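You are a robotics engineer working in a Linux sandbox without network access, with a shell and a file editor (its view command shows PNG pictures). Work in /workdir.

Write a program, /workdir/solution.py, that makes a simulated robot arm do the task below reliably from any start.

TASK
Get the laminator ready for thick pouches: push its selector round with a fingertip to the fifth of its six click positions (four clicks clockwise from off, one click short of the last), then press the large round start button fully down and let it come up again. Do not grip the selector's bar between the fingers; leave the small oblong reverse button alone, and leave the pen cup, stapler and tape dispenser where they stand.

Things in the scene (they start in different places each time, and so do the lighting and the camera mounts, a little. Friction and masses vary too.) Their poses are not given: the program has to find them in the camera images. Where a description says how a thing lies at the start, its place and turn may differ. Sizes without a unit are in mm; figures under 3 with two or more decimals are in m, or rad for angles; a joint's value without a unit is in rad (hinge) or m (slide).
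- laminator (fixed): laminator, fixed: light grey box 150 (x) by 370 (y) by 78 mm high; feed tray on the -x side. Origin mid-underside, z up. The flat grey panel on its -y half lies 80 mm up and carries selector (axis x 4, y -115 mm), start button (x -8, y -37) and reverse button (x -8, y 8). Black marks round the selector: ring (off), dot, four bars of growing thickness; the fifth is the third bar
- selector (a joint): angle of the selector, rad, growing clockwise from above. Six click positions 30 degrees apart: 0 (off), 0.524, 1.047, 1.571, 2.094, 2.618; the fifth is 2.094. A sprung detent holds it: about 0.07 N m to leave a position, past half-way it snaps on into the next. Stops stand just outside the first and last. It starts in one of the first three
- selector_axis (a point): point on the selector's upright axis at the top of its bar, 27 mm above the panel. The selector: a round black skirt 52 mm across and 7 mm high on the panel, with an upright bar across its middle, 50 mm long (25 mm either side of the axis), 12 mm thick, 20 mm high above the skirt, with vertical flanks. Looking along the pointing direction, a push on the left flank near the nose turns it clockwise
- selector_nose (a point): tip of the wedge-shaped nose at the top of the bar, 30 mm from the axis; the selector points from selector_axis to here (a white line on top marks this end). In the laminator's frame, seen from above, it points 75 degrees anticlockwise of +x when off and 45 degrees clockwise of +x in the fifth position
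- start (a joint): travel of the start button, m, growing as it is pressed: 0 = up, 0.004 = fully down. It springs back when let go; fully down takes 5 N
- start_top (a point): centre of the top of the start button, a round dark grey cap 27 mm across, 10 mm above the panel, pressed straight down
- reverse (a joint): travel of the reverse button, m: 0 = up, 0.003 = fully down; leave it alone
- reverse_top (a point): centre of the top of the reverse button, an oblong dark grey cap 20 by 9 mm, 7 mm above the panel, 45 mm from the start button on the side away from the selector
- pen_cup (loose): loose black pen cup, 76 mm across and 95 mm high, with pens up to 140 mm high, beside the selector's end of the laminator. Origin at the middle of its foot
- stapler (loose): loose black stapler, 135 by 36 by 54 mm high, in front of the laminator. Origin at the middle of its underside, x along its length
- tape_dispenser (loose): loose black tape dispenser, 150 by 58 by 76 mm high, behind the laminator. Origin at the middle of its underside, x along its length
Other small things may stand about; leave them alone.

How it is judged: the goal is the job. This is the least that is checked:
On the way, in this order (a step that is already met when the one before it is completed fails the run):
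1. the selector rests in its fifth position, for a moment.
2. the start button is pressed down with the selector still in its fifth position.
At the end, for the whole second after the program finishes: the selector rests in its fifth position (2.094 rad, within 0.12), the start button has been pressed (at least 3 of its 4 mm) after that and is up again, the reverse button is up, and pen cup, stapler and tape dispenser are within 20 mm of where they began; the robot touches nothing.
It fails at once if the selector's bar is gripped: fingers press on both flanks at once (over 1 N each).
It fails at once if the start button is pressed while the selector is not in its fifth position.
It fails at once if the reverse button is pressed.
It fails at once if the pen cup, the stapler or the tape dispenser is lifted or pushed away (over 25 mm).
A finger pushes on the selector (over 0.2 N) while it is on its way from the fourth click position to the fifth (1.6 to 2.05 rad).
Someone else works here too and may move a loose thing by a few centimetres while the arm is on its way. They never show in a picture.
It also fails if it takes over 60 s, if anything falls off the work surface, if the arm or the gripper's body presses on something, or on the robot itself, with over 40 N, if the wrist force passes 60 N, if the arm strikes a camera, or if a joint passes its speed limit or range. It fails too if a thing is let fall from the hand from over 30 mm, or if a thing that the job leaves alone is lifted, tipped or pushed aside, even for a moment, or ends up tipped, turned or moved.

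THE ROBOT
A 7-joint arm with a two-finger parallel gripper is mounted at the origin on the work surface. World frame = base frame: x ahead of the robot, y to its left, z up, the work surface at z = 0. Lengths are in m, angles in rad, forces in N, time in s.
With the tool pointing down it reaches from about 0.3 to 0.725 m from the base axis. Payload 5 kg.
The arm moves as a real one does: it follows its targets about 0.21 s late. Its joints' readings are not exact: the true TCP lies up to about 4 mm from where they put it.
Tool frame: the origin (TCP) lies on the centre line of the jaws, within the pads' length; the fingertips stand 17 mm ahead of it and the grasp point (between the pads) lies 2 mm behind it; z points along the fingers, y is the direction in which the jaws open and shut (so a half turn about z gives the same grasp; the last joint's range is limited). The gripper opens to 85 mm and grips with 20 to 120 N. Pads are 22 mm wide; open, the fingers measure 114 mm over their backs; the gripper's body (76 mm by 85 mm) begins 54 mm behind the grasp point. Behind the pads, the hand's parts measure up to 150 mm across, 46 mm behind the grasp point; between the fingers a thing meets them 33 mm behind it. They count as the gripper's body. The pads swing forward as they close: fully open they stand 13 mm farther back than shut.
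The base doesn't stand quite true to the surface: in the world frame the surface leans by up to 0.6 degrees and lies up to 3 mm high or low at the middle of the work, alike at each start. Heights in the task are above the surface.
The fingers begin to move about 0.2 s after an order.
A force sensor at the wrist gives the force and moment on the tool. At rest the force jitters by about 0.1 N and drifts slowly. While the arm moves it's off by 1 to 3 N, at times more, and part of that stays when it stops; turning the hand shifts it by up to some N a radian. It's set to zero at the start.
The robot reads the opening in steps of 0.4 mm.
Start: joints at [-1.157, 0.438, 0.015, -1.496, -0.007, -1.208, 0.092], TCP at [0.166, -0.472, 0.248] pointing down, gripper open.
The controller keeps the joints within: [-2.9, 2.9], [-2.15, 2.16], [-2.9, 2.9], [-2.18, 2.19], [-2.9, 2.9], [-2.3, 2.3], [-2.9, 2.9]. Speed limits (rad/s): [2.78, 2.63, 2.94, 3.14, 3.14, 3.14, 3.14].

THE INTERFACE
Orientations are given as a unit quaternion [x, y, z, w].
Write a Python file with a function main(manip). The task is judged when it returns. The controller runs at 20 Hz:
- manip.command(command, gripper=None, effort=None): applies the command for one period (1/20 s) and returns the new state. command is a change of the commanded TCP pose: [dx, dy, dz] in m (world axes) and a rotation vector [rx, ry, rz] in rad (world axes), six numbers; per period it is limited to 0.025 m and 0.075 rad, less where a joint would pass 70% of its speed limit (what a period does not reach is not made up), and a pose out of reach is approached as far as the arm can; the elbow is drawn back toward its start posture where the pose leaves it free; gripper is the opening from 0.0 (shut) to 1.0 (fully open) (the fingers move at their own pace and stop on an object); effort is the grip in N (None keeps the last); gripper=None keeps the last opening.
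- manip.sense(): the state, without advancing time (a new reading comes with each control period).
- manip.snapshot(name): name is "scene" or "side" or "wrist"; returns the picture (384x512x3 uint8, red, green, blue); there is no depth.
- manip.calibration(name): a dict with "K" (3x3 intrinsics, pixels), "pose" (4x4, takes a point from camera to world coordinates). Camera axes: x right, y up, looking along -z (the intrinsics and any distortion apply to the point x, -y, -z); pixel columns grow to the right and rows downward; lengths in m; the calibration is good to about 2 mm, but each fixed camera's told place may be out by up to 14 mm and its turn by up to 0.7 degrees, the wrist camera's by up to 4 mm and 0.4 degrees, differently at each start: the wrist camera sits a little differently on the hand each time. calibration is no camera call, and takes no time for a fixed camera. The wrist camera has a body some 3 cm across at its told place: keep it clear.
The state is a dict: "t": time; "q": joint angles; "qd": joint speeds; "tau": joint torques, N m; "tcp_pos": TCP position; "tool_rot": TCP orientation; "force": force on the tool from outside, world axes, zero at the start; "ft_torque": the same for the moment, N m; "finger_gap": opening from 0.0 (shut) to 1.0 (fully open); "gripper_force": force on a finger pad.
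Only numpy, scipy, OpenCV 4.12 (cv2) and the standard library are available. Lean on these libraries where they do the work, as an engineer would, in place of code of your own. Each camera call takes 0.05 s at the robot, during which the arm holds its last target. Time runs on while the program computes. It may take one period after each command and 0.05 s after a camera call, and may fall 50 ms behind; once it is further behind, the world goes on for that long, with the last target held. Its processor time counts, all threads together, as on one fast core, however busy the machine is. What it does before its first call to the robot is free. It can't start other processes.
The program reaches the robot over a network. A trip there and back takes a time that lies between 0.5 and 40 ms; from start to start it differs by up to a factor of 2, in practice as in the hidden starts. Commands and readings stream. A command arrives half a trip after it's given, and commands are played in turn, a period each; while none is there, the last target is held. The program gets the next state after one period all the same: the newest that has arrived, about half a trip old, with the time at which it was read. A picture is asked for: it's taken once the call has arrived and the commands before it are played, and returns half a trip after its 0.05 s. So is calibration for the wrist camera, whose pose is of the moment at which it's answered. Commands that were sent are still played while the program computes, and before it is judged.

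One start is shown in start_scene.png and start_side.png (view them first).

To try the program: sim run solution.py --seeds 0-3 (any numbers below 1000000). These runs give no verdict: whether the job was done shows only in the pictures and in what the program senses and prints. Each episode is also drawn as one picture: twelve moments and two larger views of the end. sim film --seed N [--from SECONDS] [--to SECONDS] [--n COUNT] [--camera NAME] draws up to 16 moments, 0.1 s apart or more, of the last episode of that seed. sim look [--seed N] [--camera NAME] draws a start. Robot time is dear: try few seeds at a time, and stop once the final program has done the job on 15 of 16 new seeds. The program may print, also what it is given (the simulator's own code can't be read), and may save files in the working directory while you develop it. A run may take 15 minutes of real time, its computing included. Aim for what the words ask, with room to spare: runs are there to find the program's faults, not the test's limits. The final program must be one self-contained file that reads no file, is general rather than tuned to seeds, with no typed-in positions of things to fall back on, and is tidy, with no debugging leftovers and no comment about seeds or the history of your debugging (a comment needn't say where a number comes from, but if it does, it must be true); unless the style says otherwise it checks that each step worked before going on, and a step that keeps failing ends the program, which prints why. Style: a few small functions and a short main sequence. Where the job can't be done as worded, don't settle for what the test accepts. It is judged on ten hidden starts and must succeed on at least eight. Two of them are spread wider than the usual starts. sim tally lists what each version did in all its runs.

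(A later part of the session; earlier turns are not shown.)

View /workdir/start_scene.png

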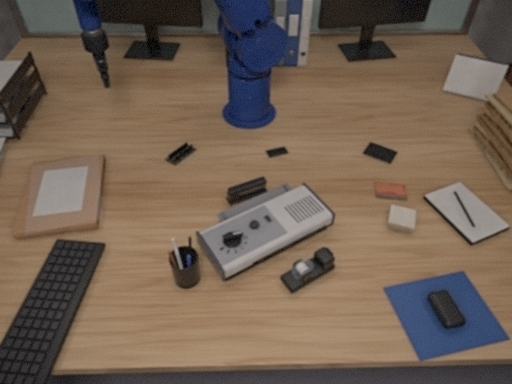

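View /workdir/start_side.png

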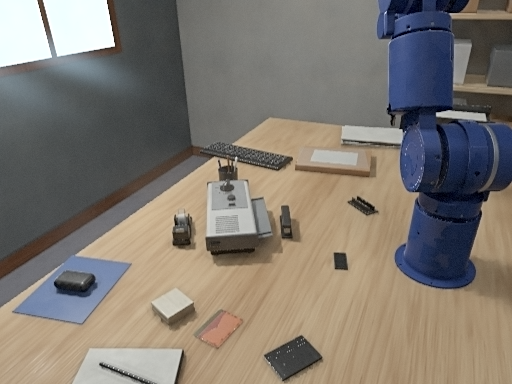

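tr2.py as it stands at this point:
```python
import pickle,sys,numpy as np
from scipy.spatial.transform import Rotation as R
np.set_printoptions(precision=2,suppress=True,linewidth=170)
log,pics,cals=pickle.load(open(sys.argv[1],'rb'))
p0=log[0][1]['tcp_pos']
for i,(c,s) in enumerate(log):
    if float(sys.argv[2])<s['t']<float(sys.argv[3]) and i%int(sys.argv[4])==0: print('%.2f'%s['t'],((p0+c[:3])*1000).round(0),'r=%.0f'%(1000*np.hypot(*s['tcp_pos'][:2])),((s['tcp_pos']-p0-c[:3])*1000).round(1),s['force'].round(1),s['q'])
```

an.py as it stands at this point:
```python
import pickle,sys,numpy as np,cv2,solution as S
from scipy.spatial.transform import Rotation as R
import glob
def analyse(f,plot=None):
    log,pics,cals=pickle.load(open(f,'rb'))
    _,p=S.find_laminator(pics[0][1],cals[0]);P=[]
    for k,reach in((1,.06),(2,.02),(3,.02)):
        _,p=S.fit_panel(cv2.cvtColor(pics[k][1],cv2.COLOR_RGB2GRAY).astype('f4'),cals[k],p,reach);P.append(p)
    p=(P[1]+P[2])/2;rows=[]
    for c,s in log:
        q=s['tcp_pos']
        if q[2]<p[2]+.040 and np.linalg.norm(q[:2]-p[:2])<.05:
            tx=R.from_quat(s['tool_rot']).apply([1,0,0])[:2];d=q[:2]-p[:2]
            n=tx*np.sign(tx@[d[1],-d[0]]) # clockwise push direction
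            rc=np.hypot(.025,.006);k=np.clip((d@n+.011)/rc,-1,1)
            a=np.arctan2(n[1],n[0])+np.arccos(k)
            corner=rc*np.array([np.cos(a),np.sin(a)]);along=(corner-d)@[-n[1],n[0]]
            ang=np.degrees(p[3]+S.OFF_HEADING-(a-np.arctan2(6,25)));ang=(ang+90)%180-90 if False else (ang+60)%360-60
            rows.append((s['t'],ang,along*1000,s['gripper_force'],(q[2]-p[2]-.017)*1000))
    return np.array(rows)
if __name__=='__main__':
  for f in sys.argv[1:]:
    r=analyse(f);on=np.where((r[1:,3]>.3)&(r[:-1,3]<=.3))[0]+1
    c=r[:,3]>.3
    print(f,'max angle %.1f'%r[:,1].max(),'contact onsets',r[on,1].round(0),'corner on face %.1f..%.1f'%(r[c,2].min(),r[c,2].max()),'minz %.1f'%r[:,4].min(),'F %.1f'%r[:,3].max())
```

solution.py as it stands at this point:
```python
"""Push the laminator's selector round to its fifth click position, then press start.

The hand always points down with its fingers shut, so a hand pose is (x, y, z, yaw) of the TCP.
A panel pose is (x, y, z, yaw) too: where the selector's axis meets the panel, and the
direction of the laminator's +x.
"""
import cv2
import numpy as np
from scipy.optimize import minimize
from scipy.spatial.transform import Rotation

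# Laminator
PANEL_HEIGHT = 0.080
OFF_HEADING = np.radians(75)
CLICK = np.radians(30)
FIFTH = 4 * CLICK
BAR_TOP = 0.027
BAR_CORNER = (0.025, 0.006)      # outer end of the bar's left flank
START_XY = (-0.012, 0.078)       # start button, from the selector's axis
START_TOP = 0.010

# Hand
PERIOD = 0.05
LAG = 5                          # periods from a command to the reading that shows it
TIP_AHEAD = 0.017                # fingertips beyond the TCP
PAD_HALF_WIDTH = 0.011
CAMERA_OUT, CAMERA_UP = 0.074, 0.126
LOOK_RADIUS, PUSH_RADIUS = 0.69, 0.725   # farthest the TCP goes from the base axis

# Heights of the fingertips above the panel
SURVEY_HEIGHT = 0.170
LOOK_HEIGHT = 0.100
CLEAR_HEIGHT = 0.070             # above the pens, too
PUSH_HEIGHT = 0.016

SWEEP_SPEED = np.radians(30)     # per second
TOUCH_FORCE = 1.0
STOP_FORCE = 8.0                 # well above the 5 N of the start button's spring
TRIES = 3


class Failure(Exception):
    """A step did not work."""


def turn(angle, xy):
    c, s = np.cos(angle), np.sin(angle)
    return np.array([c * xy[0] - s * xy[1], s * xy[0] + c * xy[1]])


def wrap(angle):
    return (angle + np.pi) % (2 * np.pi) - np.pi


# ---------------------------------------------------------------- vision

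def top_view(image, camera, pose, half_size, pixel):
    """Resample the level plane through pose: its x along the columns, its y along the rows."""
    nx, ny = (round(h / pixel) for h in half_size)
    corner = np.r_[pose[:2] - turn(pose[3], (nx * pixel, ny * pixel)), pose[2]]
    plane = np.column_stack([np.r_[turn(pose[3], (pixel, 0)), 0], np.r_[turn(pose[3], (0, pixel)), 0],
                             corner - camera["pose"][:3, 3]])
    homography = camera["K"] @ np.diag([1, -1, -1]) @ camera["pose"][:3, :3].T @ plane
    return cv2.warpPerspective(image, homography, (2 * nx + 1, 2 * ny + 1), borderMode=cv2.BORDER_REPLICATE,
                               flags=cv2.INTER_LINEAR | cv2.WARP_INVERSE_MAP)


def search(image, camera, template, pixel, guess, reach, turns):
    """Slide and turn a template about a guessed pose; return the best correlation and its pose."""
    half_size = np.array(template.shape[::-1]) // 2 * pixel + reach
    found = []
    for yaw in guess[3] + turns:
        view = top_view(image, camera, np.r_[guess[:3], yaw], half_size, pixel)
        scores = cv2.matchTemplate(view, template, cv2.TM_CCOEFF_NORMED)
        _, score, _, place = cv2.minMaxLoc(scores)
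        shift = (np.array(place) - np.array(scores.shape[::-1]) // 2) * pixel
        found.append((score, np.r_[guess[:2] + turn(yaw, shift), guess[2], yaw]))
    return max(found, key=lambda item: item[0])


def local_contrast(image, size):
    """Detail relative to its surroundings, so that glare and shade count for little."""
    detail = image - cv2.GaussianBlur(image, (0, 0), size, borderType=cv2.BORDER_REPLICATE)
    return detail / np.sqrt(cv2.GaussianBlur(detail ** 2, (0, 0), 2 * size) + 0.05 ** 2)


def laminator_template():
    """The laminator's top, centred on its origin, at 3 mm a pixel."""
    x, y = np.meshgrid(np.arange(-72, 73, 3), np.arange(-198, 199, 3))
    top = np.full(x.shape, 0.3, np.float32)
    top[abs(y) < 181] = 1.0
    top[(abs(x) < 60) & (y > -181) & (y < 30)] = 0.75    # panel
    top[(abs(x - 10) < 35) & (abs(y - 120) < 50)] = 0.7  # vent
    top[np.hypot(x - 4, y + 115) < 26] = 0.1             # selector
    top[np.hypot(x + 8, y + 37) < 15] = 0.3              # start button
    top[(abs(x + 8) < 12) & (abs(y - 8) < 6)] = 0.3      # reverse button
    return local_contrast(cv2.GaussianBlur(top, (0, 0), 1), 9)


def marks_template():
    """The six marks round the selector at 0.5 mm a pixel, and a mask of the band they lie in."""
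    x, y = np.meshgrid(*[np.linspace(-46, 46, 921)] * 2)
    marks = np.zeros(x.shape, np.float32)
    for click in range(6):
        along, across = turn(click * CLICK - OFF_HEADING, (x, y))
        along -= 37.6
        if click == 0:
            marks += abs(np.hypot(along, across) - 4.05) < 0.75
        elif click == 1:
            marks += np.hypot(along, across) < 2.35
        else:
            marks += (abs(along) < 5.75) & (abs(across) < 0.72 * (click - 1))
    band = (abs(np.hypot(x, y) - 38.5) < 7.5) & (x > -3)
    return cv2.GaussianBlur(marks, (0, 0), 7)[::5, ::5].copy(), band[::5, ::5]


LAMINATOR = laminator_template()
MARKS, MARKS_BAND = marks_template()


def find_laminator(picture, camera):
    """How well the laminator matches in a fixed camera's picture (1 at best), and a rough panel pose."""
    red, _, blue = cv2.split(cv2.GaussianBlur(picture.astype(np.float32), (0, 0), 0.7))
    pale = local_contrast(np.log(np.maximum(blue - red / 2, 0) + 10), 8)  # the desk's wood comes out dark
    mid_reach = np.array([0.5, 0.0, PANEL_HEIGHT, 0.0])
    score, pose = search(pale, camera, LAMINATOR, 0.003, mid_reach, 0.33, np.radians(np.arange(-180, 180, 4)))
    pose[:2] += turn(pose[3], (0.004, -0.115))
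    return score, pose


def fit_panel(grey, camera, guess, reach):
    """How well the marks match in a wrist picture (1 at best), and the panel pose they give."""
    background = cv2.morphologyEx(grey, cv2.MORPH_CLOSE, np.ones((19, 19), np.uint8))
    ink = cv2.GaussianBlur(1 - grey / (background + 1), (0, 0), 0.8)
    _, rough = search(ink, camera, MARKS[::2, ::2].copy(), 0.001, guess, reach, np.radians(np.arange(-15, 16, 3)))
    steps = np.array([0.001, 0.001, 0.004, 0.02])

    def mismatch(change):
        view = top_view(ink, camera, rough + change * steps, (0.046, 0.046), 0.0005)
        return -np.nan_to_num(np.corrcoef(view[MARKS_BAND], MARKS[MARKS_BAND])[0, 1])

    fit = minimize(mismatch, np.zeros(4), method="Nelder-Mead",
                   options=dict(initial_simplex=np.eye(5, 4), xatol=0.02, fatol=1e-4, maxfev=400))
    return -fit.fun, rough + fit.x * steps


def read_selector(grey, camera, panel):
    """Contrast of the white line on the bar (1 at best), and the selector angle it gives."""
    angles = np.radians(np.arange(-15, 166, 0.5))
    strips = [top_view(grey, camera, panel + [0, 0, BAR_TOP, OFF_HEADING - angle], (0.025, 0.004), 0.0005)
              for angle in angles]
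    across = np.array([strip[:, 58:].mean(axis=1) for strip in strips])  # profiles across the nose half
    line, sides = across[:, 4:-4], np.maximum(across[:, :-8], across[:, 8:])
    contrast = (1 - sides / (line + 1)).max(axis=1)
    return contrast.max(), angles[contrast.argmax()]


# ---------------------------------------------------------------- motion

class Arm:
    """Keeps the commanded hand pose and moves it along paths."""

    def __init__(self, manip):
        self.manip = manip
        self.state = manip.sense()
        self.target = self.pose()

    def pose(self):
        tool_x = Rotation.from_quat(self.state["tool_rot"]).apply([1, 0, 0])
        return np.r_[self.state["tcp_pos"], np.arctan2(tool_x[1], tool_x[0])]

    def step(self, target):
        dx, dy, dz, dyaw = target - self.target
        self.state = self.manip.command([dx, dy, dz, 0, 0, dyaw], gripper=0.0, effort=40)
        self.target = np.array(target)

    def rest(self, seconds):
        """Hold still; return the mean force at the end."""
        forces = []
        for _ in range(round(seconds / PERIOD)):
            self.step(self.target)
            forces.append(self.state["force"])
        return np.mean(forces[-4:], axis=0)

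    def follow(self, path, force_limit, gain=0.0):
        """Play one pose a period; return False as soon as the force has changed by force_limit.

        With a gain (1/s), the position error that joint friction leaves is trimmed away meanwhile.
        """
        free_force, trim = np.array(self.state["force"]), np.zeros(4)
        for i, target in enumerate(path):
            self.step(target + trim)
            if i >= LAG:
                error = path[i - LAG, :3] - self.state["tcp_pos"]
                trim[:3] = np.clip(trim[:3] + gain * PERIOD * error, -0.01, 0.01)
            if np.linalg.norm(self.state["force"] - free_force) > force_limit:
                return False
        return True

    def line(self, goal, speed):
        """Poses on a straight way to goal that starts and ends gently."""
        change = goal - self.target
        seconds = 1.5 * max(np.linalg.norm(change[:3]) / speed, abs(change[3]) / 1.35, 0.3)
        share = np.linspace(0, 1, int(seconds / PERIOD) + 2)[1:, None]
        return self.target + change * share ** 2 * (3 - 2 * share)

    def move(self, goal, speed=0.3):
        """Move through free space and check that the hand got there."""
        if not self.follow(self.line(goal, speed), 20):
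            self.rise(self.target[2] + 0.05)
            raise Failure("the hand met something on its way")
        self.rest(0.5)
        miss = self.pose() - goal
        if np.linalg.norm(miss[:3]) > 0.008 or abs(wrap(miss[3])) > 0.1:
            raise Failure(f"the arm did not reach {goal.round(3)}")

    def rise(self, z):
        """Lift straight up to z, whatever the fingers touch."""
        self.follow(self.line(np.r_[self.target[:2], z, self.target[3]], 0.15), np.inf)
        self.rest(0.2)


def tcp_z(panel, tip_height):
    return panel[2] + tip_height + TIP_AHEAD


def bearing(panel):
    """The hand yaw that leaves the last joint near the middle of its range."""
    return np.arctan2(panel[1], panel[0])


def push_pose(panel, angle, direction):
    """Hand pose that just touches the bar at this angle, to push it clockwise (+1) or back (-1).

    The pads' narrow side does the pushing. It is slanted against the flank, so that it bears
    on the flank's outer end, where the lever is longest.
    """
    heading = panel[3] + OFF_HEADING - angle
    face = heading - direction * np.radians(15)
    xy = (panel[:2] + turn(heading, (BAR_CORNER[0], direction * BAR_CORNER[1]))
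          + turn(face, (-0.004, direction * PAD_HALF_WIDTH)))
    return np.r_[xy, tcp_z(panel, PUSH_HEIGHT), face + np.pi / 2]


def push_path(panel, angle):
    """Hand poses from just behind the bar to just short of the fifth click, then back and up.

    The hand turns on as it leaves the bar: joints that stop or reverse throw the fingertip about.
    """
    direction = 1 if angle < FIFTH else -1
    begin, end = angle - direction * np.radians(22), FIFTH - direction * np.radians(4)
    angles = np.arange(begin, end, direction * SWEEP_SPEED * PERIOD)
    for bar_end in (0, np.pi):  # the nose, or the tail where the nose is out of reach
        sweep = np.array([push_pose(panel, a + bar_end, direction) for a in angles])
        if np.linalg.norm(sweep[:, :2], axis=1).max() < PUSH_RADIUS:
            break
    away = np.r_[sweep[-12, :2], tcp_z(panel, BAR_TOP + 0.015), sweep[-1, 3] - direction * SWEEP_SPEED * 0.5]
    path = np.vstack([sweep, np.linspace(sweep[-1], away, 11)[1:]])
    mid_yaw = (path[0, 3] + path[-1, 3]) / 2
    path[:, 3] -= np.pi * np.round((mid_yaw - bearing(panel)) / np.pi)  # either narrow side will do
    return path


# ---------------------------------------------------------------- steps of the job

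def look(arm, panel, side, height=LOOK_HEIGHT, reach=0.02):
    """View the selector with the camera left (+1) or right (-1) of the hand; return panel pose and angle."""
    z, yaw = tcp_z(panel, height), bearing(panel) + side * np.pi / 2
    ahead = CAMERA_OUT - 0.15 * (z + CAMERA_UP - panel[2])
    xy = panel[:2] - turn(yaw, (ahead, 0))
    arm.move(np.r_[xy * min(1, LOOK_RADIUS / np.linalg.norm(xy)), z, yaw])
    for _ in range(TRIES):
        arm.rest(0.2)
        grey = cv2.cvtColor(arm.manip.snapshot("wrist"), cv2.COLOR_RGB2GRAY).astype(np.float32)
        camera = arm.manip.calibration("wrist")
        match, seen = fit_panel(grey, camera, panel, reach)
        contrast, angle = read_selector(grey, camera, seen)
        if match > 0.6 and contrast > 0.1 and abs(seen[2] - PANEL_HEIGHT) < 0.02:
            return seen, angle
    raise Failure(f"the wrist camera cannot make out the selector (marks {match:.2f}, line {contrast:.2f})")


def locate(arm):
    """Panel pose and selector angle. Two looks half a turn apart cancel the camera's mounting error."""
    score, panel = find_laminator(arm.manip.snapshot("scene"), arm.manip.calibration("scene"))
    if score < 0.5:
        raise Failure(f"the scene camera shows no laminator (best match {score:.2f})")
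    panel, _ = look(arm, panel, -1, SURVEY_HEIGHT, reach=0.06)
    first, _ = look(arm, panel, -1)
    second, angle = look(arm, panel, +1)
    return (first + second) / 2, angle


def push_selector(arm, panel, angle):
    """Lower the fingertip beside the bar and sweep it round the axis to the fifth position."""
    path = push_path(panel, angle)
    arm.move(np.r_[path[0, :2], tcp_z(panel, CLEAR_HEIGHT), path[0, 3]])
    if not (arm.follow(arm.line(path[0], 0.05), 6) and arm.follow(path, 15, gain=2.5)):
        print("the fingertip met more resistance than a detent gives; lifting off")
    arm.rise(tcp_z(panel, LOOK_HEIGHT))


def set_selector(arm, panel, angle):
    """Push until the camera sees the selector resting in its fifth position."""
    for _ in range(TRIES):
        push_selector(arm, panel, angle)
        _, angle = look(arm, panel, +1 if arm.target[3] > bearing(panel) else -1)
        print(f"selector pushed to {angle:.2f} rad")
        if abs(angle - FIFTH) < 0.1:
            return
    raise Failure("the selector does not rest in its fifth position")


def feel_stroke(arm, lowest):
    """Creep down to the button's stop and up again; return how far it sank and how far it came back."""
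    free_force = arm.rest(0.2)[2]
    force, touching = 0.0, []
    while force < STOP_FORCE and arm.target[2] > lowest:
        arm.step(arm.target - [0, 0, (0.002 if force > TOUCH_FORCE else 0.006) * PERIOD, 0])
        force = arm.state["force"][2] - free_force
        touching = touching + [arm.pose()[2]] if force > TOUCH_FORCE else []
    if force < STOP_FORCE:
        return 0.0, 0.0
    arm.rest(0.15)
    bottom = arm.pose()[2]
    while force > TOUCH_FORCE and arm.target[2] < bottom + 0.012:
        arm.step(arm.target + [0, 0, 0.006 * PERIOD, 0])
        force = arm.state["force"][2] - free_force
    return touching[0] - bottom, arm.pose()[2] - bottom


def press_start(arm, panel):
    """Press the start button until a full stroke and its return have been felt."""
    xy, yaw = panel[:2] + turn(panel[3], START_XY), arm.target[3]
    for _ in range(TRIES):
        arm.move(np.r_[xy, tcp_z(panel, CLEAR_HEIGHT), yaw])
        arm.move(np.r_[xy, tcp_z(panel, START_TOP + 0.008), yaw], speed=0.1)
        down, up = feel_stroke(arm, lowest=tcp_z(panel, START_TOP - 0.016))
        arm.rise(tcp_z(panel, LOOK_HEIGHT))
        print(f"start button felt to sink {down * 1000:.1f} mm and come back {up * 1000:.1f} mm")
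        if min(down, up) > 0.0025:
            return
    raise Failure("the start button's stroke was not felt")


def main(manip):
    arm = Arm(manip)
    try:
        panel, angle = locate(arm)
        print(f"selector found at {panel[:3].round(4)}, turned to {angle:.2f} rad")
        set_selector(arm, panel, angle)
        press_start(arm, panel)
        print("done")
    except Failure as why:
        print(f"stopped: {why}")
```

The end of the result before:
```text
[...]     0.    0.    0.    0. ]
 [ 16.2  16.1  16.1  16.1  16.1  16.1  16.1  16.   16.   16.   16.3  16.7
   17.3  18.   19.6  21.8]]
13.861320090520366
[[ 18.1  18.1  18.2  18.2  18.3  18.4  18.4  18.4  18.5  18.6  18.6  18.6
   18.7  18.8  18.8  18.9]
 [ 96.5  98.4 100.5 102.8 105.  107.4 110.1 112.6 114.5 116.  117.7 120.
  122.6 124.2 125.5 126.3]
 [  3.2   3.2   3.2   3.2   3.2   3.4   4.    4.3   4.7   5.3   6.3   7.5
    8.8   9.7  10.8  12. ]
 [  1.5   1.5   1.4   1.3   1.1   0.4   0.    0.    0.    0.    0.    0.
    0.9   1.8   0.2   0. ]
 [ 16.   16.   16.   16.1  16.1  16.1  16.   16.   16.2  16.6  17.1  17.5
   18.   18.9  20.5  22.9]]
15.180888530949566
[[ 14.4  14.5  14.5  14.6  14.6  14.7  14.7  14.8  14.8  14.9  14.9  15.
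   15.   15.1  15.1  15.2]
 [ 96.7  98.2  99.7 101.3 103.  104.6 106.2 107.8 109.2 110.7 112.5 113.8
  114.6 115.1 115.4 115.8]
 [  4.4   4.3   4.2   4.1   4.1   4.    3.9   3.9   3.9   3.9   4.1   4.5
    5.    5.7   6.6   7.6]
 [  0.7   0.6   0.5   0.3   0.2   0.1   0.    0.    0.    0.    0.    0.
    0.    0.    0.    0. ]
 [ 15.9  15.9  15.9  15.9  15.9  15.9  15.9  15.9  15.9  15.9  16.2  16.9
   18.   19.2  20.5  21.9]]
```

```bash
cd /workdir; python3 - <<'E'
import pickle,numpy as np
log,_,_=pickle.load(open('logs/1360244.pkl','rb'))
F=np.array([np.linalg.norm(s['force']) for c,s in log]);print(log[F.argmax()][1]['t'],F.max())
E
python3 tr2.py logs/1360244.pkl 21.5 27.5 2;echo; python3 tr2.py logs/1373144.pkl 18 19.4 1
```

```text
24.9583 49.2634868189258
21.51 [448.  53. 110.] r=451 [ 0.1 -0.3  1.8] [-0.2 -0.2  0. ] [ 0.32  0.57 -0.16 -1.78  0.12 -0.8   1.73]
21.61 [448.  53. 110.] r=451 [ 0.  -0.3  1.8] [-0.1  0.   0.2] [ 0.32  0.57 -0.15 -1.78  0.11 -0.8   1.73]
21.71 [448.  53. 109.] r=451 [ 0.  -0.3  1.8] [-0.3  0.1  0.1] [ 0.32  0.57 -0.15 -1.78  0.11 -0.79  1.73]
21.81 [448.  53. 108.] r=451 [ 0.  -0.4  1.8] [-0.5 -0.   0.2] [ 0.32  0.57 -0.15 -1.79  0.11 -0.79  1.74]
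21.91 [448.  53. 108.] r=451 [ 0.  -0.3  1.8] [-0.2  0.4  0.1] [ 0.31  0.57 -0.14 -1.79  0.11 -0.79  1.74]
22.01 [448.  53. 107.] r=451 [ 0.1 -0.3  1.8] [-0.4  0.2  0.3] [ 0.31  0.57 -0.14 -1.79  0.11 -0.79  1.74]
22.11 [448.  53. 107.] r=451 [ 0.1 -0.3  1.9] [-0.5  0.   0.3] [ 0.31  0.57 -0.14 -1.79  0.1  -0.79  1.74]
22.21 [448.  53. 106.] r=451 [ 0.1 -0.3  2. ] [-0.1 -0.   0.4] [ 0.31  0.57 -0.14 -1.79  0.1  -0.79  1.74]
22.31 [448.  53. 105.] r=451 [ 0.2 -0.3  2.1] [-0.2  0.1  0.1] [ 0.31  0.57 -0.13 -1.79  0.1  -0.78  1.74]
22.41 [448.  53. 105.] r=452 [ 0.2 -0.3  2.2] [-0.   0.   0.1] [ 0.3   0.57 -0.13 -1.8   0.1  -0.78  1.75]
22.51 [448.  53. 104.] r=452 [ 0.3 -0.3  2.3] [-0.   0.1  0.2] [ 0.3   0.57 -0.13 -1.8   0.1  -0.78  1.75]
22.61 [448.  53. 104.] r=452 [ 0.3 -0.2  2.5] [-0.2  0.   0.3] [ 0.3   0.57 -0.13 -1.8   0.1  -0.78  1.75]
22.71 [448.  53. 103.] r=452 [ 0.4 -0.2  2.6] [-0.2 -0.2  0.2] [ 0.3   0.57 -0.12 -1.8   0.1  -0.78  1.75]
22.81 [448.  53. 102.] r=452 [ 0.5 -0.2  2.8] [-0.   0.1  0.4] [ 0.3   0.57 -0.12 -1.8   0.09 -0.77  1.75]
22.91 [448.  53. 102.] r=452 [ 0.6 -0.2  2.9] [-0.2 -0.   0.3] [ 0.3   0.57 -0.12 -1.8   0.09 -0.77  1.75]
23.01 [448.  53. 101.] r=452 [ 0.7 -0.1  3.1] [-0.2  0.   0.4] [ 0.3   0.57 -0.12 -1.8   0.09 -0.77  1.75]
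23.11 [448.  53. 101.] r=452 [ 0.8 -0.1  3.3] [-0.1  0.1  0.1] [ 0.29  0.57 -0.12 -1.8   0.09 -0.77  1.75]
23.21 [448.  53. 100.] r=452 [ 0.8 -0.1  3.4] [-0.9 -0.1  1.7] [ 0.29  0.57 -0.11 -1.8   0.09 -0.77  1.75]
23.31 [448.  53. 100.] r=452 [ 0.8 -0.1  3. ] [-0.6  0.4  2.4] [ 0.29  0.57 -0.11 -1.81  0.09 -0.77  1.76]
23.41 [448.  53. 100.] r=452 [ 0.8 -0.1  2.1] [0.5 0.9 2.9] [ 0.29  0.57 -0.11 -1.81  0.09 -0.76  1.76]
23.51 [448.  53. 100.] r=452 [ 0.7 -0.1  1.5] [1.6 1.4 3.6] [ 0.29  0.57 -0.11 -1.81  0.09 -0.76  1.76]
23.61 [448.  53.  99.] r=452 [ 0.7 -0.1  1.2] [2.4 1.7 4.1] [ 0.29  0.57 -0.11 -1.81  0.08 -0.76  1.76]
23.71 [448.  53.  99.] r=452 [ 0.7 -0.1  1.2] [3.2 2.  4.4] [ 0.29  0.57 -0.11 -1.81  0.08 -0.76  1.76]
23.81 [448.  53.  99.] r=452 [ 0.7 -0.1  1.1] [4.  2.3 4.6] [ 0.29  0.57 -0.1  -1.81  0.08 -0.76  1.76]
23.91 [448.  53.  99.] r=452 [ 0.6 -0.1  1.1] [4.6 2.5 4.8] [ 0.29  0.57 -0.1  -1.81  0.08 -0.76  1.76]
24.01 [448.  53.  99.] r=452 [ 0.6 -0.1  1.1] [4.3 2.7 7.2] [ 0.28  0.57 -0.1  -1.81  0.08 -0.76  1.76]
24.11 [448.  53.  99.] r=452 [ 0.7 -0.1  1.1] [ 2.9  3.3 14.5] [ 0.28  0.57 -0.1  -1.81  0.08 -0.76  1.76]
24.21 [448.  53.  99.] r=452 [ 0.7 -0.1  1. ] [ 1.8  3.9 20.5] [ 0.28  0.57 -0.1  -1.81  0.08 -0.76  1.76]
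24.31 [448.  53.  99.] r=452 [ 0.7 -0.2  0.3] [ 0.9  4.5 26.2] [ 0.28  0.57 -0.1  -1.81  0.08 -0.76  1.76]
24.41 [448.  53. 100.] r=452 [ 0.7 -0.2 -0.4] [-0.6  4.9 30.3] [ 0.28  0.57 -0.1  -1.81  0.08 -0.76  1.77]
24.51 [448.  53. 100.] r=452 [ 0.8 -0.2 -1.1] [-2.4  5.3 34.3] [ 0.28  0.57 -0.1  -1.81  0.08 -0.76  1.77]
24.61 [448.  53. 101.] r=452 [ 0.8 -0.2 -1.7] [-4.3  5.6 37.5] [ 0.28  0.57 -0.1  -1.81  0.07 -0.76  1.77]
24.71 [448.  53. 102.] r=452 [ 0.9 -0.2 -2.4] [-6.5  5.8 40.5] [ 0.28  0.57 -0.09 -1.81  0.07 -0.76  1.77]
24.81 [448.  53. 102.] r=452 [ 0.9 -0.2 -3. ] [-8.5  6.2 43.5] [ 0.28  0.57 -0.09 -1.81  0.07 -0.76  1.77]
24.91 [448.  53. 103.] r=452 [ 0.9 -0.2 -3.7] [-10.5   6.4  46.1] [ 0.28  0.57 -0.09 -1.81  0.07 -0.76  1.77]
25.01 [448.  53. 103.] r=452 [ 0.9 -0.2 -4.3] [-7.9  7.1 45. ] [ 0.28  0.57 -0.09 -1.81  0.07 -0.76  1.77]
25.11 [448.  53. 104.] r=452 [ 0.9 -0.1 -4.5] [-6.4  4.2 23.9] [ 0.28  0.57 -0.09 -1.81  0.07 -0.76  1.77]
25.21 [448.  53. 105.] r=452 [ 0.8 -0.1 -4.9] [-3.9  3.4 12.5] [ 0.28  0.57 -0.09 -1.81  0.07 -0.76  1.77]
25.31 [448.  53. 105.] r=452 [ 0.9 -0.1 -5.3] [-1.9  2.7  4.9] [ 0.28  0.57 -0.09 -1.81  0.07 -0.76  1.77]
25.41 [448.  53. 106.] r=452 [ 0.8 -0.1 -5.5] [0.7 3.3 4.2] [ 0.28  0.57 -0.09 -1.81  0.07 -0.76  1.77]
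25.51 [448.  53. 106.] r=452 [ 0.4 -0.4 -4.7] [2.  1.2 3.1] [ 0.28  0.57 -0.09 -1.81  0.07 -0.77  1.77]
25.61 [448.  53. 107.] r=451 [-0.  -0.7 -3.1] [0.6 0.4 0.6] [ 0.27  0.56 -0.09 -1.81  0.07 -0.77  1.77]
25.71 [448.  53. 110.] r=451 [-0.2 -0.8 -4.3] [-0.   0.4  0.1] [ 0.27  0.56 -0.09 -1.81  0.07 -0.77  1.77]
25.81 [448.  53. 118.] r=451 [ -0.8  -0.7 -11.1] [0.1 0.3 0.1] [ 0.27  0.56 -0.09 -1.81  0.06 -0.78  1.78]
25.91 [448.  53. 130.] r=448 [ -2.9  -1.1 -20.3] [-0.  -0.  -0.4] [ 0.27  0.55 -0.09 -1.81  0.06 -0.79  1.78]
26.01 [448.  53. 144.] r=447 [ -4.7  -1.4 -27.9] [-0.9 -0.4 -1.2] [ 0.27  0.54 -0.09 -1.81  0.06 -0.81  1.78]
26.11 [448.  53. 158.] r=449 [ -2.4  -0.9 -31. ] [ 0.   0.5 -0.4] [ 0.27  0.52 -0.09 -1.79  0.06 -0.83  1.78]
26.21 [448.  53. 172.] r=451 [ -0.6  -0.5 -31.2] [ 0.6 -0.2 -0.1] [ 0.27  0.5  -0.09 -1.78  0.06 -0.87  1.78]
26.31 [448.  53. 184.] r=451 [ -0.4  -0.5 -29.1] [-0.4 -0.3  0.4] [ 0.27  0.48 -0.09 -1.77  0.05 -0.9   1.79]
26.41 [448.  53. 192.] r=451 [ -0.2  -0.6 -23.7] [-0.4 -0.7  0.1] [ 0.27  0.46 -0.09 -1.75  0.05 -0.94  1.79]
26.51 [448.  53. 195.] r=451 [  0.1  -0.7 -14.8] [ 0.3 -0.4  1. ] [ 0.27  0.44 -0.09 -1.74  0.05 -0.97  1.79]
26.61 [448.  53. 195.] r=452 [ 0.5 -0.9 -6.1] [ 0.  -0.1  0.7] [ 0.27  0.43 -0.09 -1.72  0.04 -0.99  1.79]
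26.71 [448.  53. 195.] r=452 [ 0.5 -1.1 -1.9] [-0.2 -0.1  0.3] [ 0.27  0.42 -0.09 -1.72  0.04 -1.    1.8 ]

18.05 [573.  96. 116.] r=579 [-3.3  7.4 -2.6] [-0.3  3.6  1.2] [ 0.35  0.81 -0.17 -1.31  0.15 -1.03  1.69]
18.10 [574.  95. 116.] r=580 [-3.2  7.6 -2.6] [0.3 3.2 1. ] [ 0.35  0.81 -0.17 -1.31  0.15 -1.03  1.72]
18.15 [574.  95. 116.] r=581 [-3.   7.6 -2.6] [0.5 3.2 0.7] [ 0.34  0.81 -0.17 -1.31  0.15 -1.03  1.74]
18.20 [575.  94. 116.] r=581 [-2.7  7.6 -2.6] [1.4 2.9 0.8] [ 0.34  0.82 -0.17 -1.3   0.15 -1.03  1.77]
18.25 [575.  93. 116.] r=582 [-2.5  7.5 -2.5] [1.8 2.4 0.6] [ 0.34  0.82 -0.17 -1.3   0.15 -1.03  1.79]
18.30 [576.  92. 116.] r=582 [-2.2  7.3 -2.5] [ 2.4  2.4 -0.3] [ 0.34  0.82 -0.18 -1.3   0.15 -1.03  1.81]
18.35 [576.  92. 116.] r=583 [-2.1  7.1 -2.5] [1.  0.9 0.2] [ 0.34  0.82 -0.18 -1.3   0.15 -1.03  1.84]
18.40 [576.  92. 118.] r=583 [-1.2  5.4 -5.1] [ 0.2 -0.4  0. ] [ 0.34  0.82 -0.18 -1.3   0.15 -1.04  1.86]
18.45 [575.  93. 121.] r=583 [-0.3  3.9 -7.8] [-0.5  0.2  0.1] [ 0.34  0.82 -0.18 -1.29  0.15 -1.04  1.89]
18.50 [574.  94. 124.] r=583 [  0.4   2.4 -10.2] [-0.6 -0.   0.3] [ 0.33  0.82 -0.18 -1.29  0.15 -1.04  1.91]
18.55 [574.  94. 126.] r=583 [  0.8   1.3 -12.3] [-0.6 -0.1  0.5] [ 0.33  0.82 -0.18 -1.29  0.15 -1.04  1.94]
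18.60 [573.  95. 129.] r=582 [  0.9   0.1 -14.4] [-0.6  0.   0. ] [ 0.33  0.82 -0.18 -1.29  0.15 -1.04  1.97]
18.65 [573.  96. 131.] r=581 [  0.6  -1.1 -16.4] [-0.4  0.  -0.3] [ 0.33  0.82 -0.18 -1.29  0.15 -1.05  1.99]
18.70 [573.  97. 134.] r=580 [  0.2  -2.6 -18.7] [ 1.5  1.1 -0.8] [ 0.33  0.82 -0.18 -1.29  0.15 -1.05  2.02]
18.75 [572.  98. 137.] r=580 [  0.1  -3.9 -20.8] [ 1.6  2.9 -2.3] [ 0.33  0.82 -0.18 -1.29  0.15 -1.06  2.05]
18.80 [572.  99. 140.] r=579 [ -0.1  -5.  -22.3] [-0.   0.4  0.1] [ 0.34  0.82 -0.18 -1.29  0.15 -1.06  2.07]
18.85 [572. 100. 144.] r=579 [ -0.4  -5.9 -23.3] [-0.2  0.5  0.2] [ 0.34  0.82 -0.19 -1.28  0.15 -1.07  2.1 ]
18.90 [572. 100. 145.] r=579 [ -0.8  -5.4 -21.7] [-0.5 -0.7  0.4] [ 0.34  0.81 -0.19 -1.28  0.15 -1.07  2.13]
18.95 [572. 100. 148.] r=578 [ -1.   -4.5 -22.1] [-0.3 -0.1 -0.3] [ 0.34  0.81 -0.19 -1.28  0.15 -1.08  2.16]
19.00 [572. 100. 153.] r=579 [ -1.1  -3.4 -24.2] [-0.8  0.1 -0.4] [ 0.34  0.8  -0.19 -1.28  0.15 -1.08  2.18]
19.05 [572. 100. 160.] r=578 [ -1.3  -2.5 -27.7] [-0.6  0.2 -0.4] [ 0.34  0.8  -0.19 -1.28  0.15 -1.09  2.2 ]
19.10 [572. 100. 167.] r=578 [ -1.9  -2.3 -31.5] [-0.5  0.2 -1. ] [ 0.34  0.8  -0.19 -1.27  0.15 -1.1   2.21]
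19.15 [572. 100. 174.] r=577 [ -2.5  -3.1 -34.3] [-0.9 -1.1 -1.8] [ 0.34  0.79 -0.19 -1.27  0.15 -1.11  2.22]
19.20 [572. 100. 181.] r=577 [ -2.3  -3.9 -35.2] [-1.1 -1.1 -0.6] [ 0.34  0.78 -0.19 -1.27  0.14 -1.12  2.23]
19.25 [572. 100. 188.] r=578 [ -1.7  -3.4 -34.1] [ 0.3 -0.9  0. ] [ 0.34  0.77 -0.19 -1.26  0.14 -1.13  2.24]
19.30 [572. 100. 193.] r=579 [ -1.   -1.8 -31.3] [-0.4 -0.6 -0.8] [ 0.34  0.76 -0.18 -1.25  0.13 -1.14  2.24]
19.35 [572. 100. 196.] r=580 [ -0.3   0.1 -26.7] [-0.8  0.  -0.3] [ 0.34  0.75 -0.18 -1.24  0.13 -1.16  2.25]
```

```bash
cd /workdir; python3 - <<'E'
s=open('solution.py').read()
def rep(a,b):
    global s
    assert s.count(a)==1,a
    s=s.replace(a,b)
rep('''    away = np.r_[sweep[-12, :2], tcp_z(panel, BAR_TOP + 0.015), sweep[-1, 3] - direction * SWEEP_SPEED * 0.5]
    path = np.vstack([sweep, np.linspace(sweep[-1], away, 11)[1:]])
''','''    behind = push_pose(panel, end - direction * CLICK + bar_end, direction)
    away = np.r_[behind[:2], tcp_z(panel, BAR_TOP + 0.015), 2 * sweep[-1, 3] - sweep[-6, 3]]
    path = np.vstack([sweep, np.linspace(sweep[-1], away, 6)[1:]])
''')
rep("The hand turns on as it leaves the bar: joints","The hand leaves briskly and still turning: joints")
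rep('''    arm.rest(0.15)
    bottom = arm.pose()[2]
    while force > TOUCH_FORCE and arm.target[2] < bottom + 0.012:
        arm.step(arm.target + [0, 0, 0.006 * PERIOD, 0])
''','''    bottom = arm.pose()[2]
    arm.step(arm.target + [0, 0, 0.005, 0])  # at once, or the joints stick and the force keeps growing
    while force > TOUCH_FORCE and arm.target[2] < bottom + 0.02:
        arm.step(arm.target + [0, 0, 0.012 * PERIOD, 0])
''')
open('solution.py','w').write(s)
E
cat solution.py wrap.txt > dev.py; sim run dev.py --seeds 1,11,21 | grep -v fit; python3 -c "
import an,numpy as np,pickle
np.set_printoptions(precision=1,suppress=True,linewidth=200)
for f in (1365692,1373144,1360244):
  r=an.analyse(f'logs/{f}.pkl');print(r[:,4].min());print(r[-12:].T[1:])
  log,_,_=pickle.load(open(f'logs/{f}.pkl','rb'));F=np.array([(s['force'][2],s['tcp_pos'][2]*1000) for c,s in log]);k=F[:,0].argmax();print(F[k-8:k+12].T)"
```

```text
seed 1: ran (30.66 s, 0.75 s of it while the program computed)
  peaks (forces smoothed over 0.04 s; joint_speed as a share of its limit): {'wrist_N': 10.8, 'joint_speed': 0.42}
  printed:
      scene 0.69 [569.5  72.7  80.   40. ]
    selector found at [0.5522 0.0781 0.0803], turned to 0.01 rad
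    selector pushed to 2.09 rad
      height error -3.9
    start button felt to sink 4.0 mm and come back 4.3 mm
    done
    logs/1373144.pkl
seed 11: ran (27.49 s, 0.54 s of it while the program computed)
  peaks (forces smoothed over 0.04 s; joint_speed as a share of its limit): {'wrist_N': 12.92, 'joint_speed': 0.44}
  printed:
      scene 0.76 [417.7 -35.5  80.  -28. ]
    selector found at [ 0.4211 -0.021   0.0779], turned to 1.05 rad
    selector pushed to 2.09 rad
      height error -1.3
    start button felt to sink 4.1 mm and come back 5.2 mm
    done
    logs/1360244.pkl
seed 21: ran (29.36 s, 0.54 s of it while the program computed)
  peaks (forces smoothed over 0.04 s; joint_speed as a share of its limit): {'wrist_N': 19.63, 'joint_speed': 0.42}
  printed:
      scene 0.78 [563.8 -23.5  80.  -40. ]
    selector found at [ 0.5619 -0.0196  0.0798], turned to 0.25 rad
    selector pushed to 2.10 rad
      height error -4.4
    start button felt to sink 3.7 mm and come back 4.2 mm
    done
    logs/1365692.pkl
seed 1 drawn, picture: /workdir/pics/film_18_1.png
seed 11 drawn, picture: /workdir/pics/film_18_11.png
seed 21 drawn, picture: /workdir/pics/film_18_21.png
3 run
15.16007607114775
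[[100.3 101.3 102.2 103.1 103.9 105.1 107.6 109.1 109.7 114.5 118.7 119. ]
 [  3.9   3.7   3.5   3.4   3.2   3.2   3.4   3.7   4.2   6.2   8.8  11.3]
 [  0.4   0.3   0.2   0.1   0.    0.    0.    0.    0.    0.    0.    0. ]
 [ 16.9  17.1  17.3  17.6  17.8  17.9  17.7  17.8  18.   18.3  19.7  22.2]]
[[ 10.6  12.8  14.   15.5  17.2  18.9  18.8  19.1  19.3  12.6   4.6   4.2   3.8   3.3   2.2   0.8   0.3   0.1   0.3   0.1]
 [ 98.5  98.5  98.5  98.4  98.4  98.4  98.4  98.4  98.4  98.5  98.7  99.   99.4 100.1 101.2 102.8 104.4 106.2 108.1 109.9]]
13.819355321290915
[[ 98.4 100.6 102.8 105.  107.4 110.2 112.6 114.5 117.2 120.9 122.9 122.9]
 [  3.2   3.2   3.2   3.2   3.4   4.    4.4   5.1   6.8   9.   10.8  12.5]
 [  1.5   1.4   1.3   1.1   0.4   0.    0.    0.    0.    0.    0.3   0. ]
 [ 16.   16.1  16.1  16.1  16.1  16.1  16.   16.3  16.5  17.1  19.1  22.8]]
[[  4.8   5.7   8.8  10.4  10.7  10.7  10.7  10.7  10.8  10.2   8.8   7.1   4.7   4.2   3.9   2.5   0.4  -0.1   0.2   0. ]
 [ 99.7  99.6  99.5  99.5  99.5  99.5  99.5  99.5  99.5  99.5  99.5  99.5  99.7 100.1 100.8 102.  103.7 105.6 107.4 109. ]]
15.313829564343711
[[ 99.8 101.4 103.  104.6 106.2 107.8 109.3 110.8 112.9 114.6 115.5 115.6]
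 [  4.2   4.2   4.1   4.    4.    3.9   3.9   3.9   4.4   5.5   7.    8.9]
 [  0.5   0.3   0.2   0.1   0.    0.    0.    0.    0.    0.    0.    0. ]
 [ 16.   16.   16.   16.   16.   16.   16.1  16.1  16.6  17.7  19.4  21.6]]
[[  4.4   4.4   4.6   4.7   4.8   5.9  10.4  13.   13.2   9.7   5.3   5.1   4.8   4.1   3.5   2.4   1.4  -0.1  -0.3   0. ]
 [100.2 100.2 100.1 100.   99.8  99.7  99.6  99.6  99.6  99.7  99.8  99.8 100.  100.4 101.1 102.1 103.5 104.8 106.1 107.4]]
```

```bash
cd /workdir; sed -i 's|# farthest the TCP goes from the base axis|# distances from the base axis that are in easy reach|' solution.py; sim run solution.py --seeds 500-507
```

```text
seed 500: ran (29.22 s, 0.43 s of it while the program computed)
  peaks (forces smoothed over 0.04 s; joint_speed as a share of its limit): {'wrist_N': 11.19, 'joint_speed': 0.42}
  printed:
    selector found at [ 0.5512 -0.0086  0.0771], turned to 0.51 rad
    selector pushed to 2.09 rad
    start button felt to sink 3.9 mm and come back 5.2 mm
    done
seed 501: ran (6.83 s, 0.47 s of it while the program computed)
  peaks (forces smoothed over 0.04 s; joint_speed as a share of its limit): {'wrist_N': 0.56, 'joint_speed': 0.26}
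  printed:
    stopped: the wrist camera cannot make out the selector (marks 0.35, line 0.05)
seed 502: ran (28.17 s, 0.61 s of it while the program computed)
  peaks (forces smoothed over 0.04 s; joint_speed as a share of its limit): {'wrist_N': 12.65, 'joint_speed': 0.42}
  printed:
    selector found at [ 0.4557 -0.1981  0.0769], turned to 1.02 rad
    selector pushed to 2.09 rad
    start button felt to sink 4.1 mm and come back 5.5 mm
    done
seed 503: ran (29.57 s, 0.66 s of it while the program computed)
  peaks (forces smoothed over 0.04 s; joint_speed as a share of its limit): {'wrist_N': 11.15, 'joint_speed': 0.42}
  printed:
    selector found at [ 0.5182 -0.1911  0.0789], turned to 0.51 rad
    selector pushed to 2.10 rad
    start button felt to sink 4.0 mm and come back 5.9 mm
    done
seed 504: ran (5.55 s, 0.32 s of it while the program computed)
  peaks (forces smoothed over 0.04 s; joint_speed as a share of its limit): {'wrist_N': 0.59, 'joint_speed': 0.33}
  printed:
    stopped: the wrist camera cannot make out the selector (marks 0.36, line 0.01)
seed 505: ran (6.94 s, 0.35 s of it while the program computed)
  peaks (forces smoothed over 0.04 s; joint_speed as a share of its limit): {'wrist_N': 0.56, 'joint_speed': 0.26}
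  printed:
    stopped: the wrist camera cannot make out the selector (marks 0.37, line 0.03)
seed 506: ran (5.87 s, 0.17 s of it while the program computed)
  peaks (forces smoothed over 0.04 s; joint_speed as a share of its limit): {'wrist_N': 0.63, 'joint_speed': 0.3}
  printed:
    stopped: the wrist camera cannot make out the selector (marks 0.35, line 0.06)
seed 507: ran (31.32 s, 0.48 s of it while the program computed)
  peaks (forces smoothed over 0.04 s; joint_speed as a share of its limit): {'wrist_N': 9.92, 'joint_speed': 0.42}
  printed:
    selector found at [0.6056 0.001  0.0801], turned to -0.01 rad
    selector pushed to 2.09 rad
    start button felt to sink 4.0 mm and come back 5.0 mm
    done
seed 500 drawn, picture: /workdir/pics/film_26_500.png
seed 501 drawn, picture: /workdir/pics/film_26_501.png
seed 502 drawn, picture: /workdir/pics/film_26_502.png
seed 503 drawn, picture: /workdir/pics/film_26_503.png
seed 504 drawn, picture: /workdir/pics/film_26_504.png
seed 505 drawn, picture: /workdir/pics/film_26_505.png
seed 506 drawn, picture: /workdir/pics/film_26_506.png
seed 507 drawn, picture: /workdir/pics/film_26_507.png
8 run
```

View /workdir/pics/film_26_501.png

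View /workdir/pics/film_26_504.png

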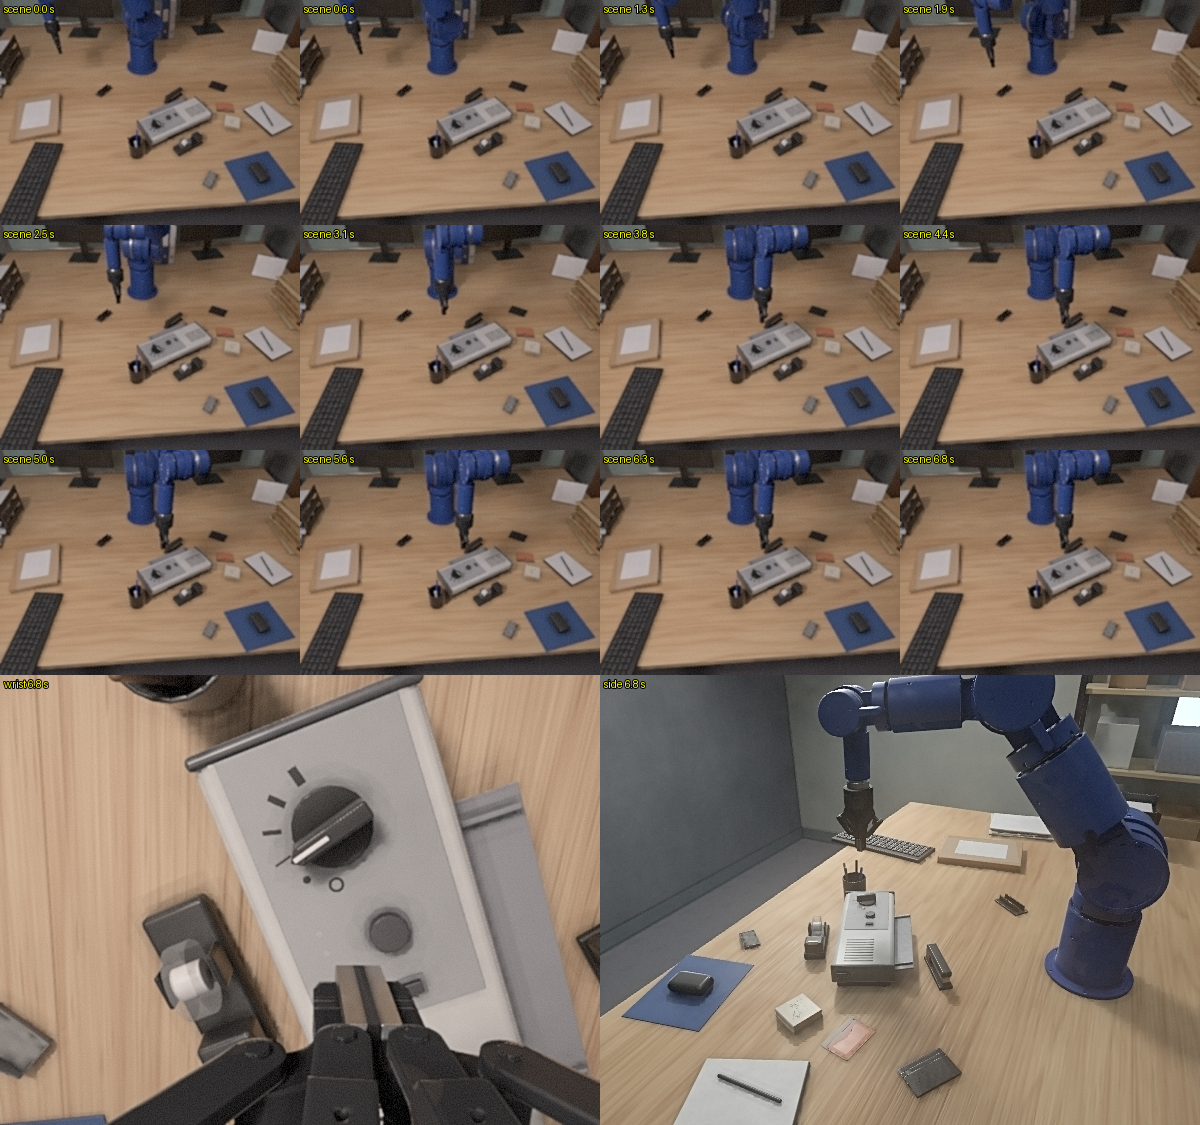

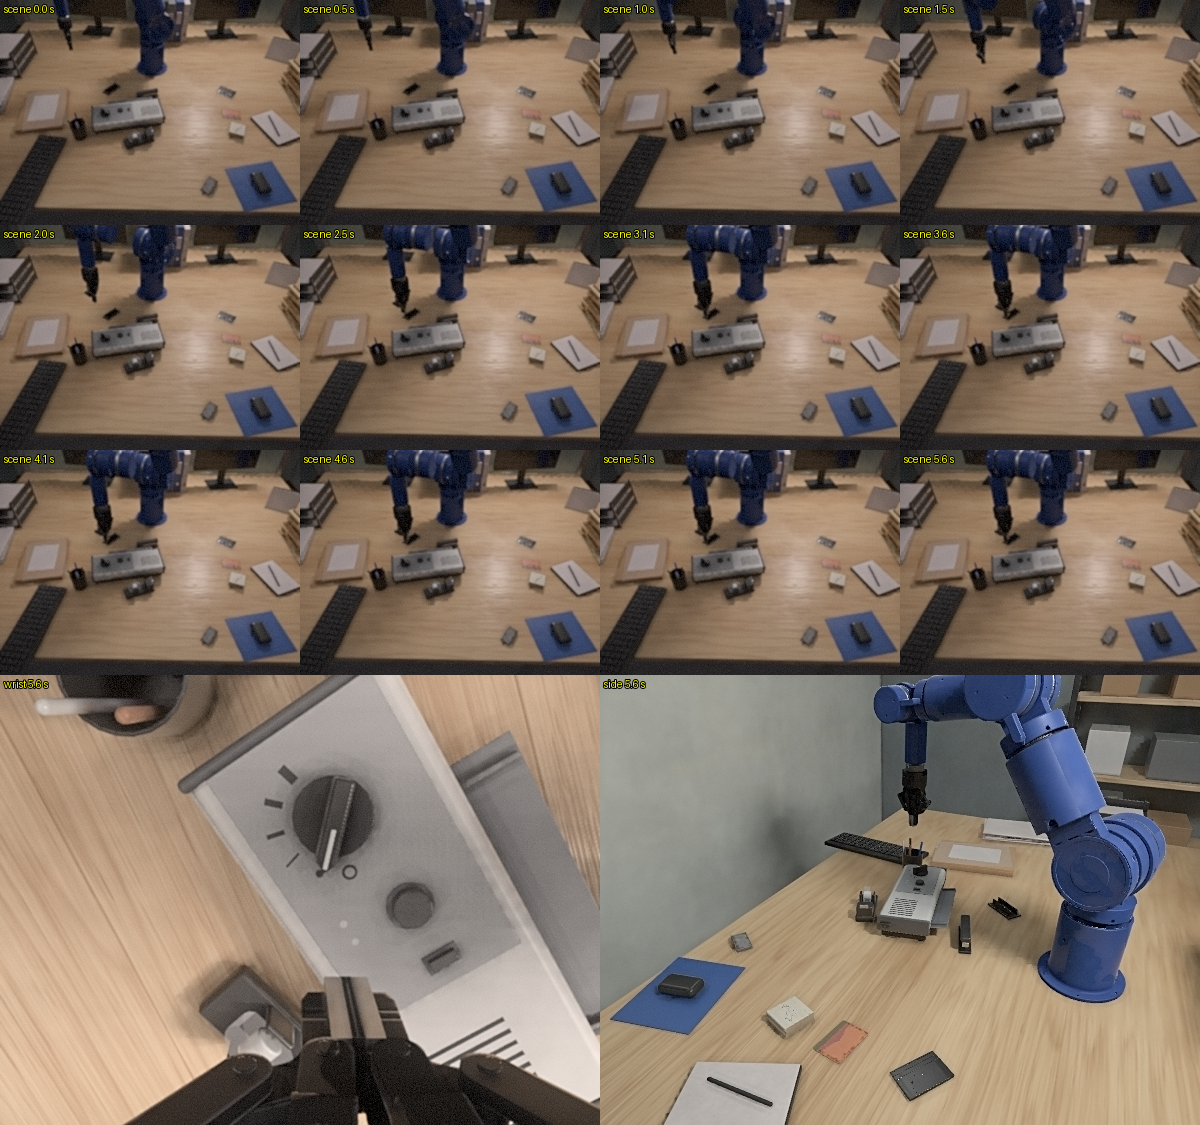

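```bash
cd /workdir; cat solution.py wrap.txt > dev.py; sim run dev.py --seeds 501,504,505,506 | grep -v peaks
```

```text
seed 501: ran (6.78 s, 0.42 s of it while the program computed)
  printed:
      scene 0.77 [624.  41.  80.  24.]
      fit 0.31 [581.6  76.   82.2  12.4] line 0.04 0.401
      fit 0.32 [582.7  75.3  89.   12.8] line 0.04 0.454
      fit 0.32 [582.2  75.4  86.   12.7] line 0.05 0.532
    stopped: the wrist camera cannot make out the selector (marks 0.32, line 0.05)
    logs/1395466.pkl
seed 504: ran (5.68 s, 0.45 s of it while the program computed)
  printed:
      scene 0.70 [ 552.8 -229.    80.    12. ]
      fit 0.37 [ 513.2 -201.9   74.     4.4] line 0.02 0.916
      fit 0.35 [ 512.8 -202.8   74.9    5.1] line 0.01 0.969
      fit 0.36 [ 513.5 -201.9   74.2    4. ] line 0.01 1.047
    stopped: the wrist camera cannot make out the selector (marks 0.36, line 0.01)
    logs/1398271.pkl
seed 505: ran (7.0 s, 0.41 s of it while the program computed)
  printed:
      scene 0.83 [600. 125.  80.  32.]
      fit 0.37 [579.4 140.   85.2  25.3] line 0.01 2.313
      fit 0.37 [579.4 139.3  85.9  25.2] line 0.01 2.269
      fit 0.37 [579.7 141.6  80.2  24.8] line 0.03 2.295
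    stopped: the wrist camera cannot make out the selector (marks 0.37, line 0.03)
    logs/1363720.pkl
seed 506: ran (6.05 s, 0.35 s of it while the program computed)
  printed:
      scene 0.75 [514.9 -59.2  80.   16. ]
      fit 0.34 [496.9 -50.5  85.1  30.7] line 0.05 1.754
      fit 0.35 [497.5 -50.2  82.1  30.4] line 0.06 1.737
      fit 0.35 [497.5 -50.2  81.5  30.5] line 0.06 1.728
    stopped: the wrist camera cannot make out the selector (marks 0.35, line 0.06)
    logs/1364133.pkl
seed 501 drawn, picture: /workdir/pics/film_30_501.png
seed 504 drawn, picture: /workdir/pics/film_30_504.png
seed 505 drawn, picture: /workdir/pics/film_30_505.png
seed 506 drawn, picture: /workdir/pics/film_30_506.png
4 run
```

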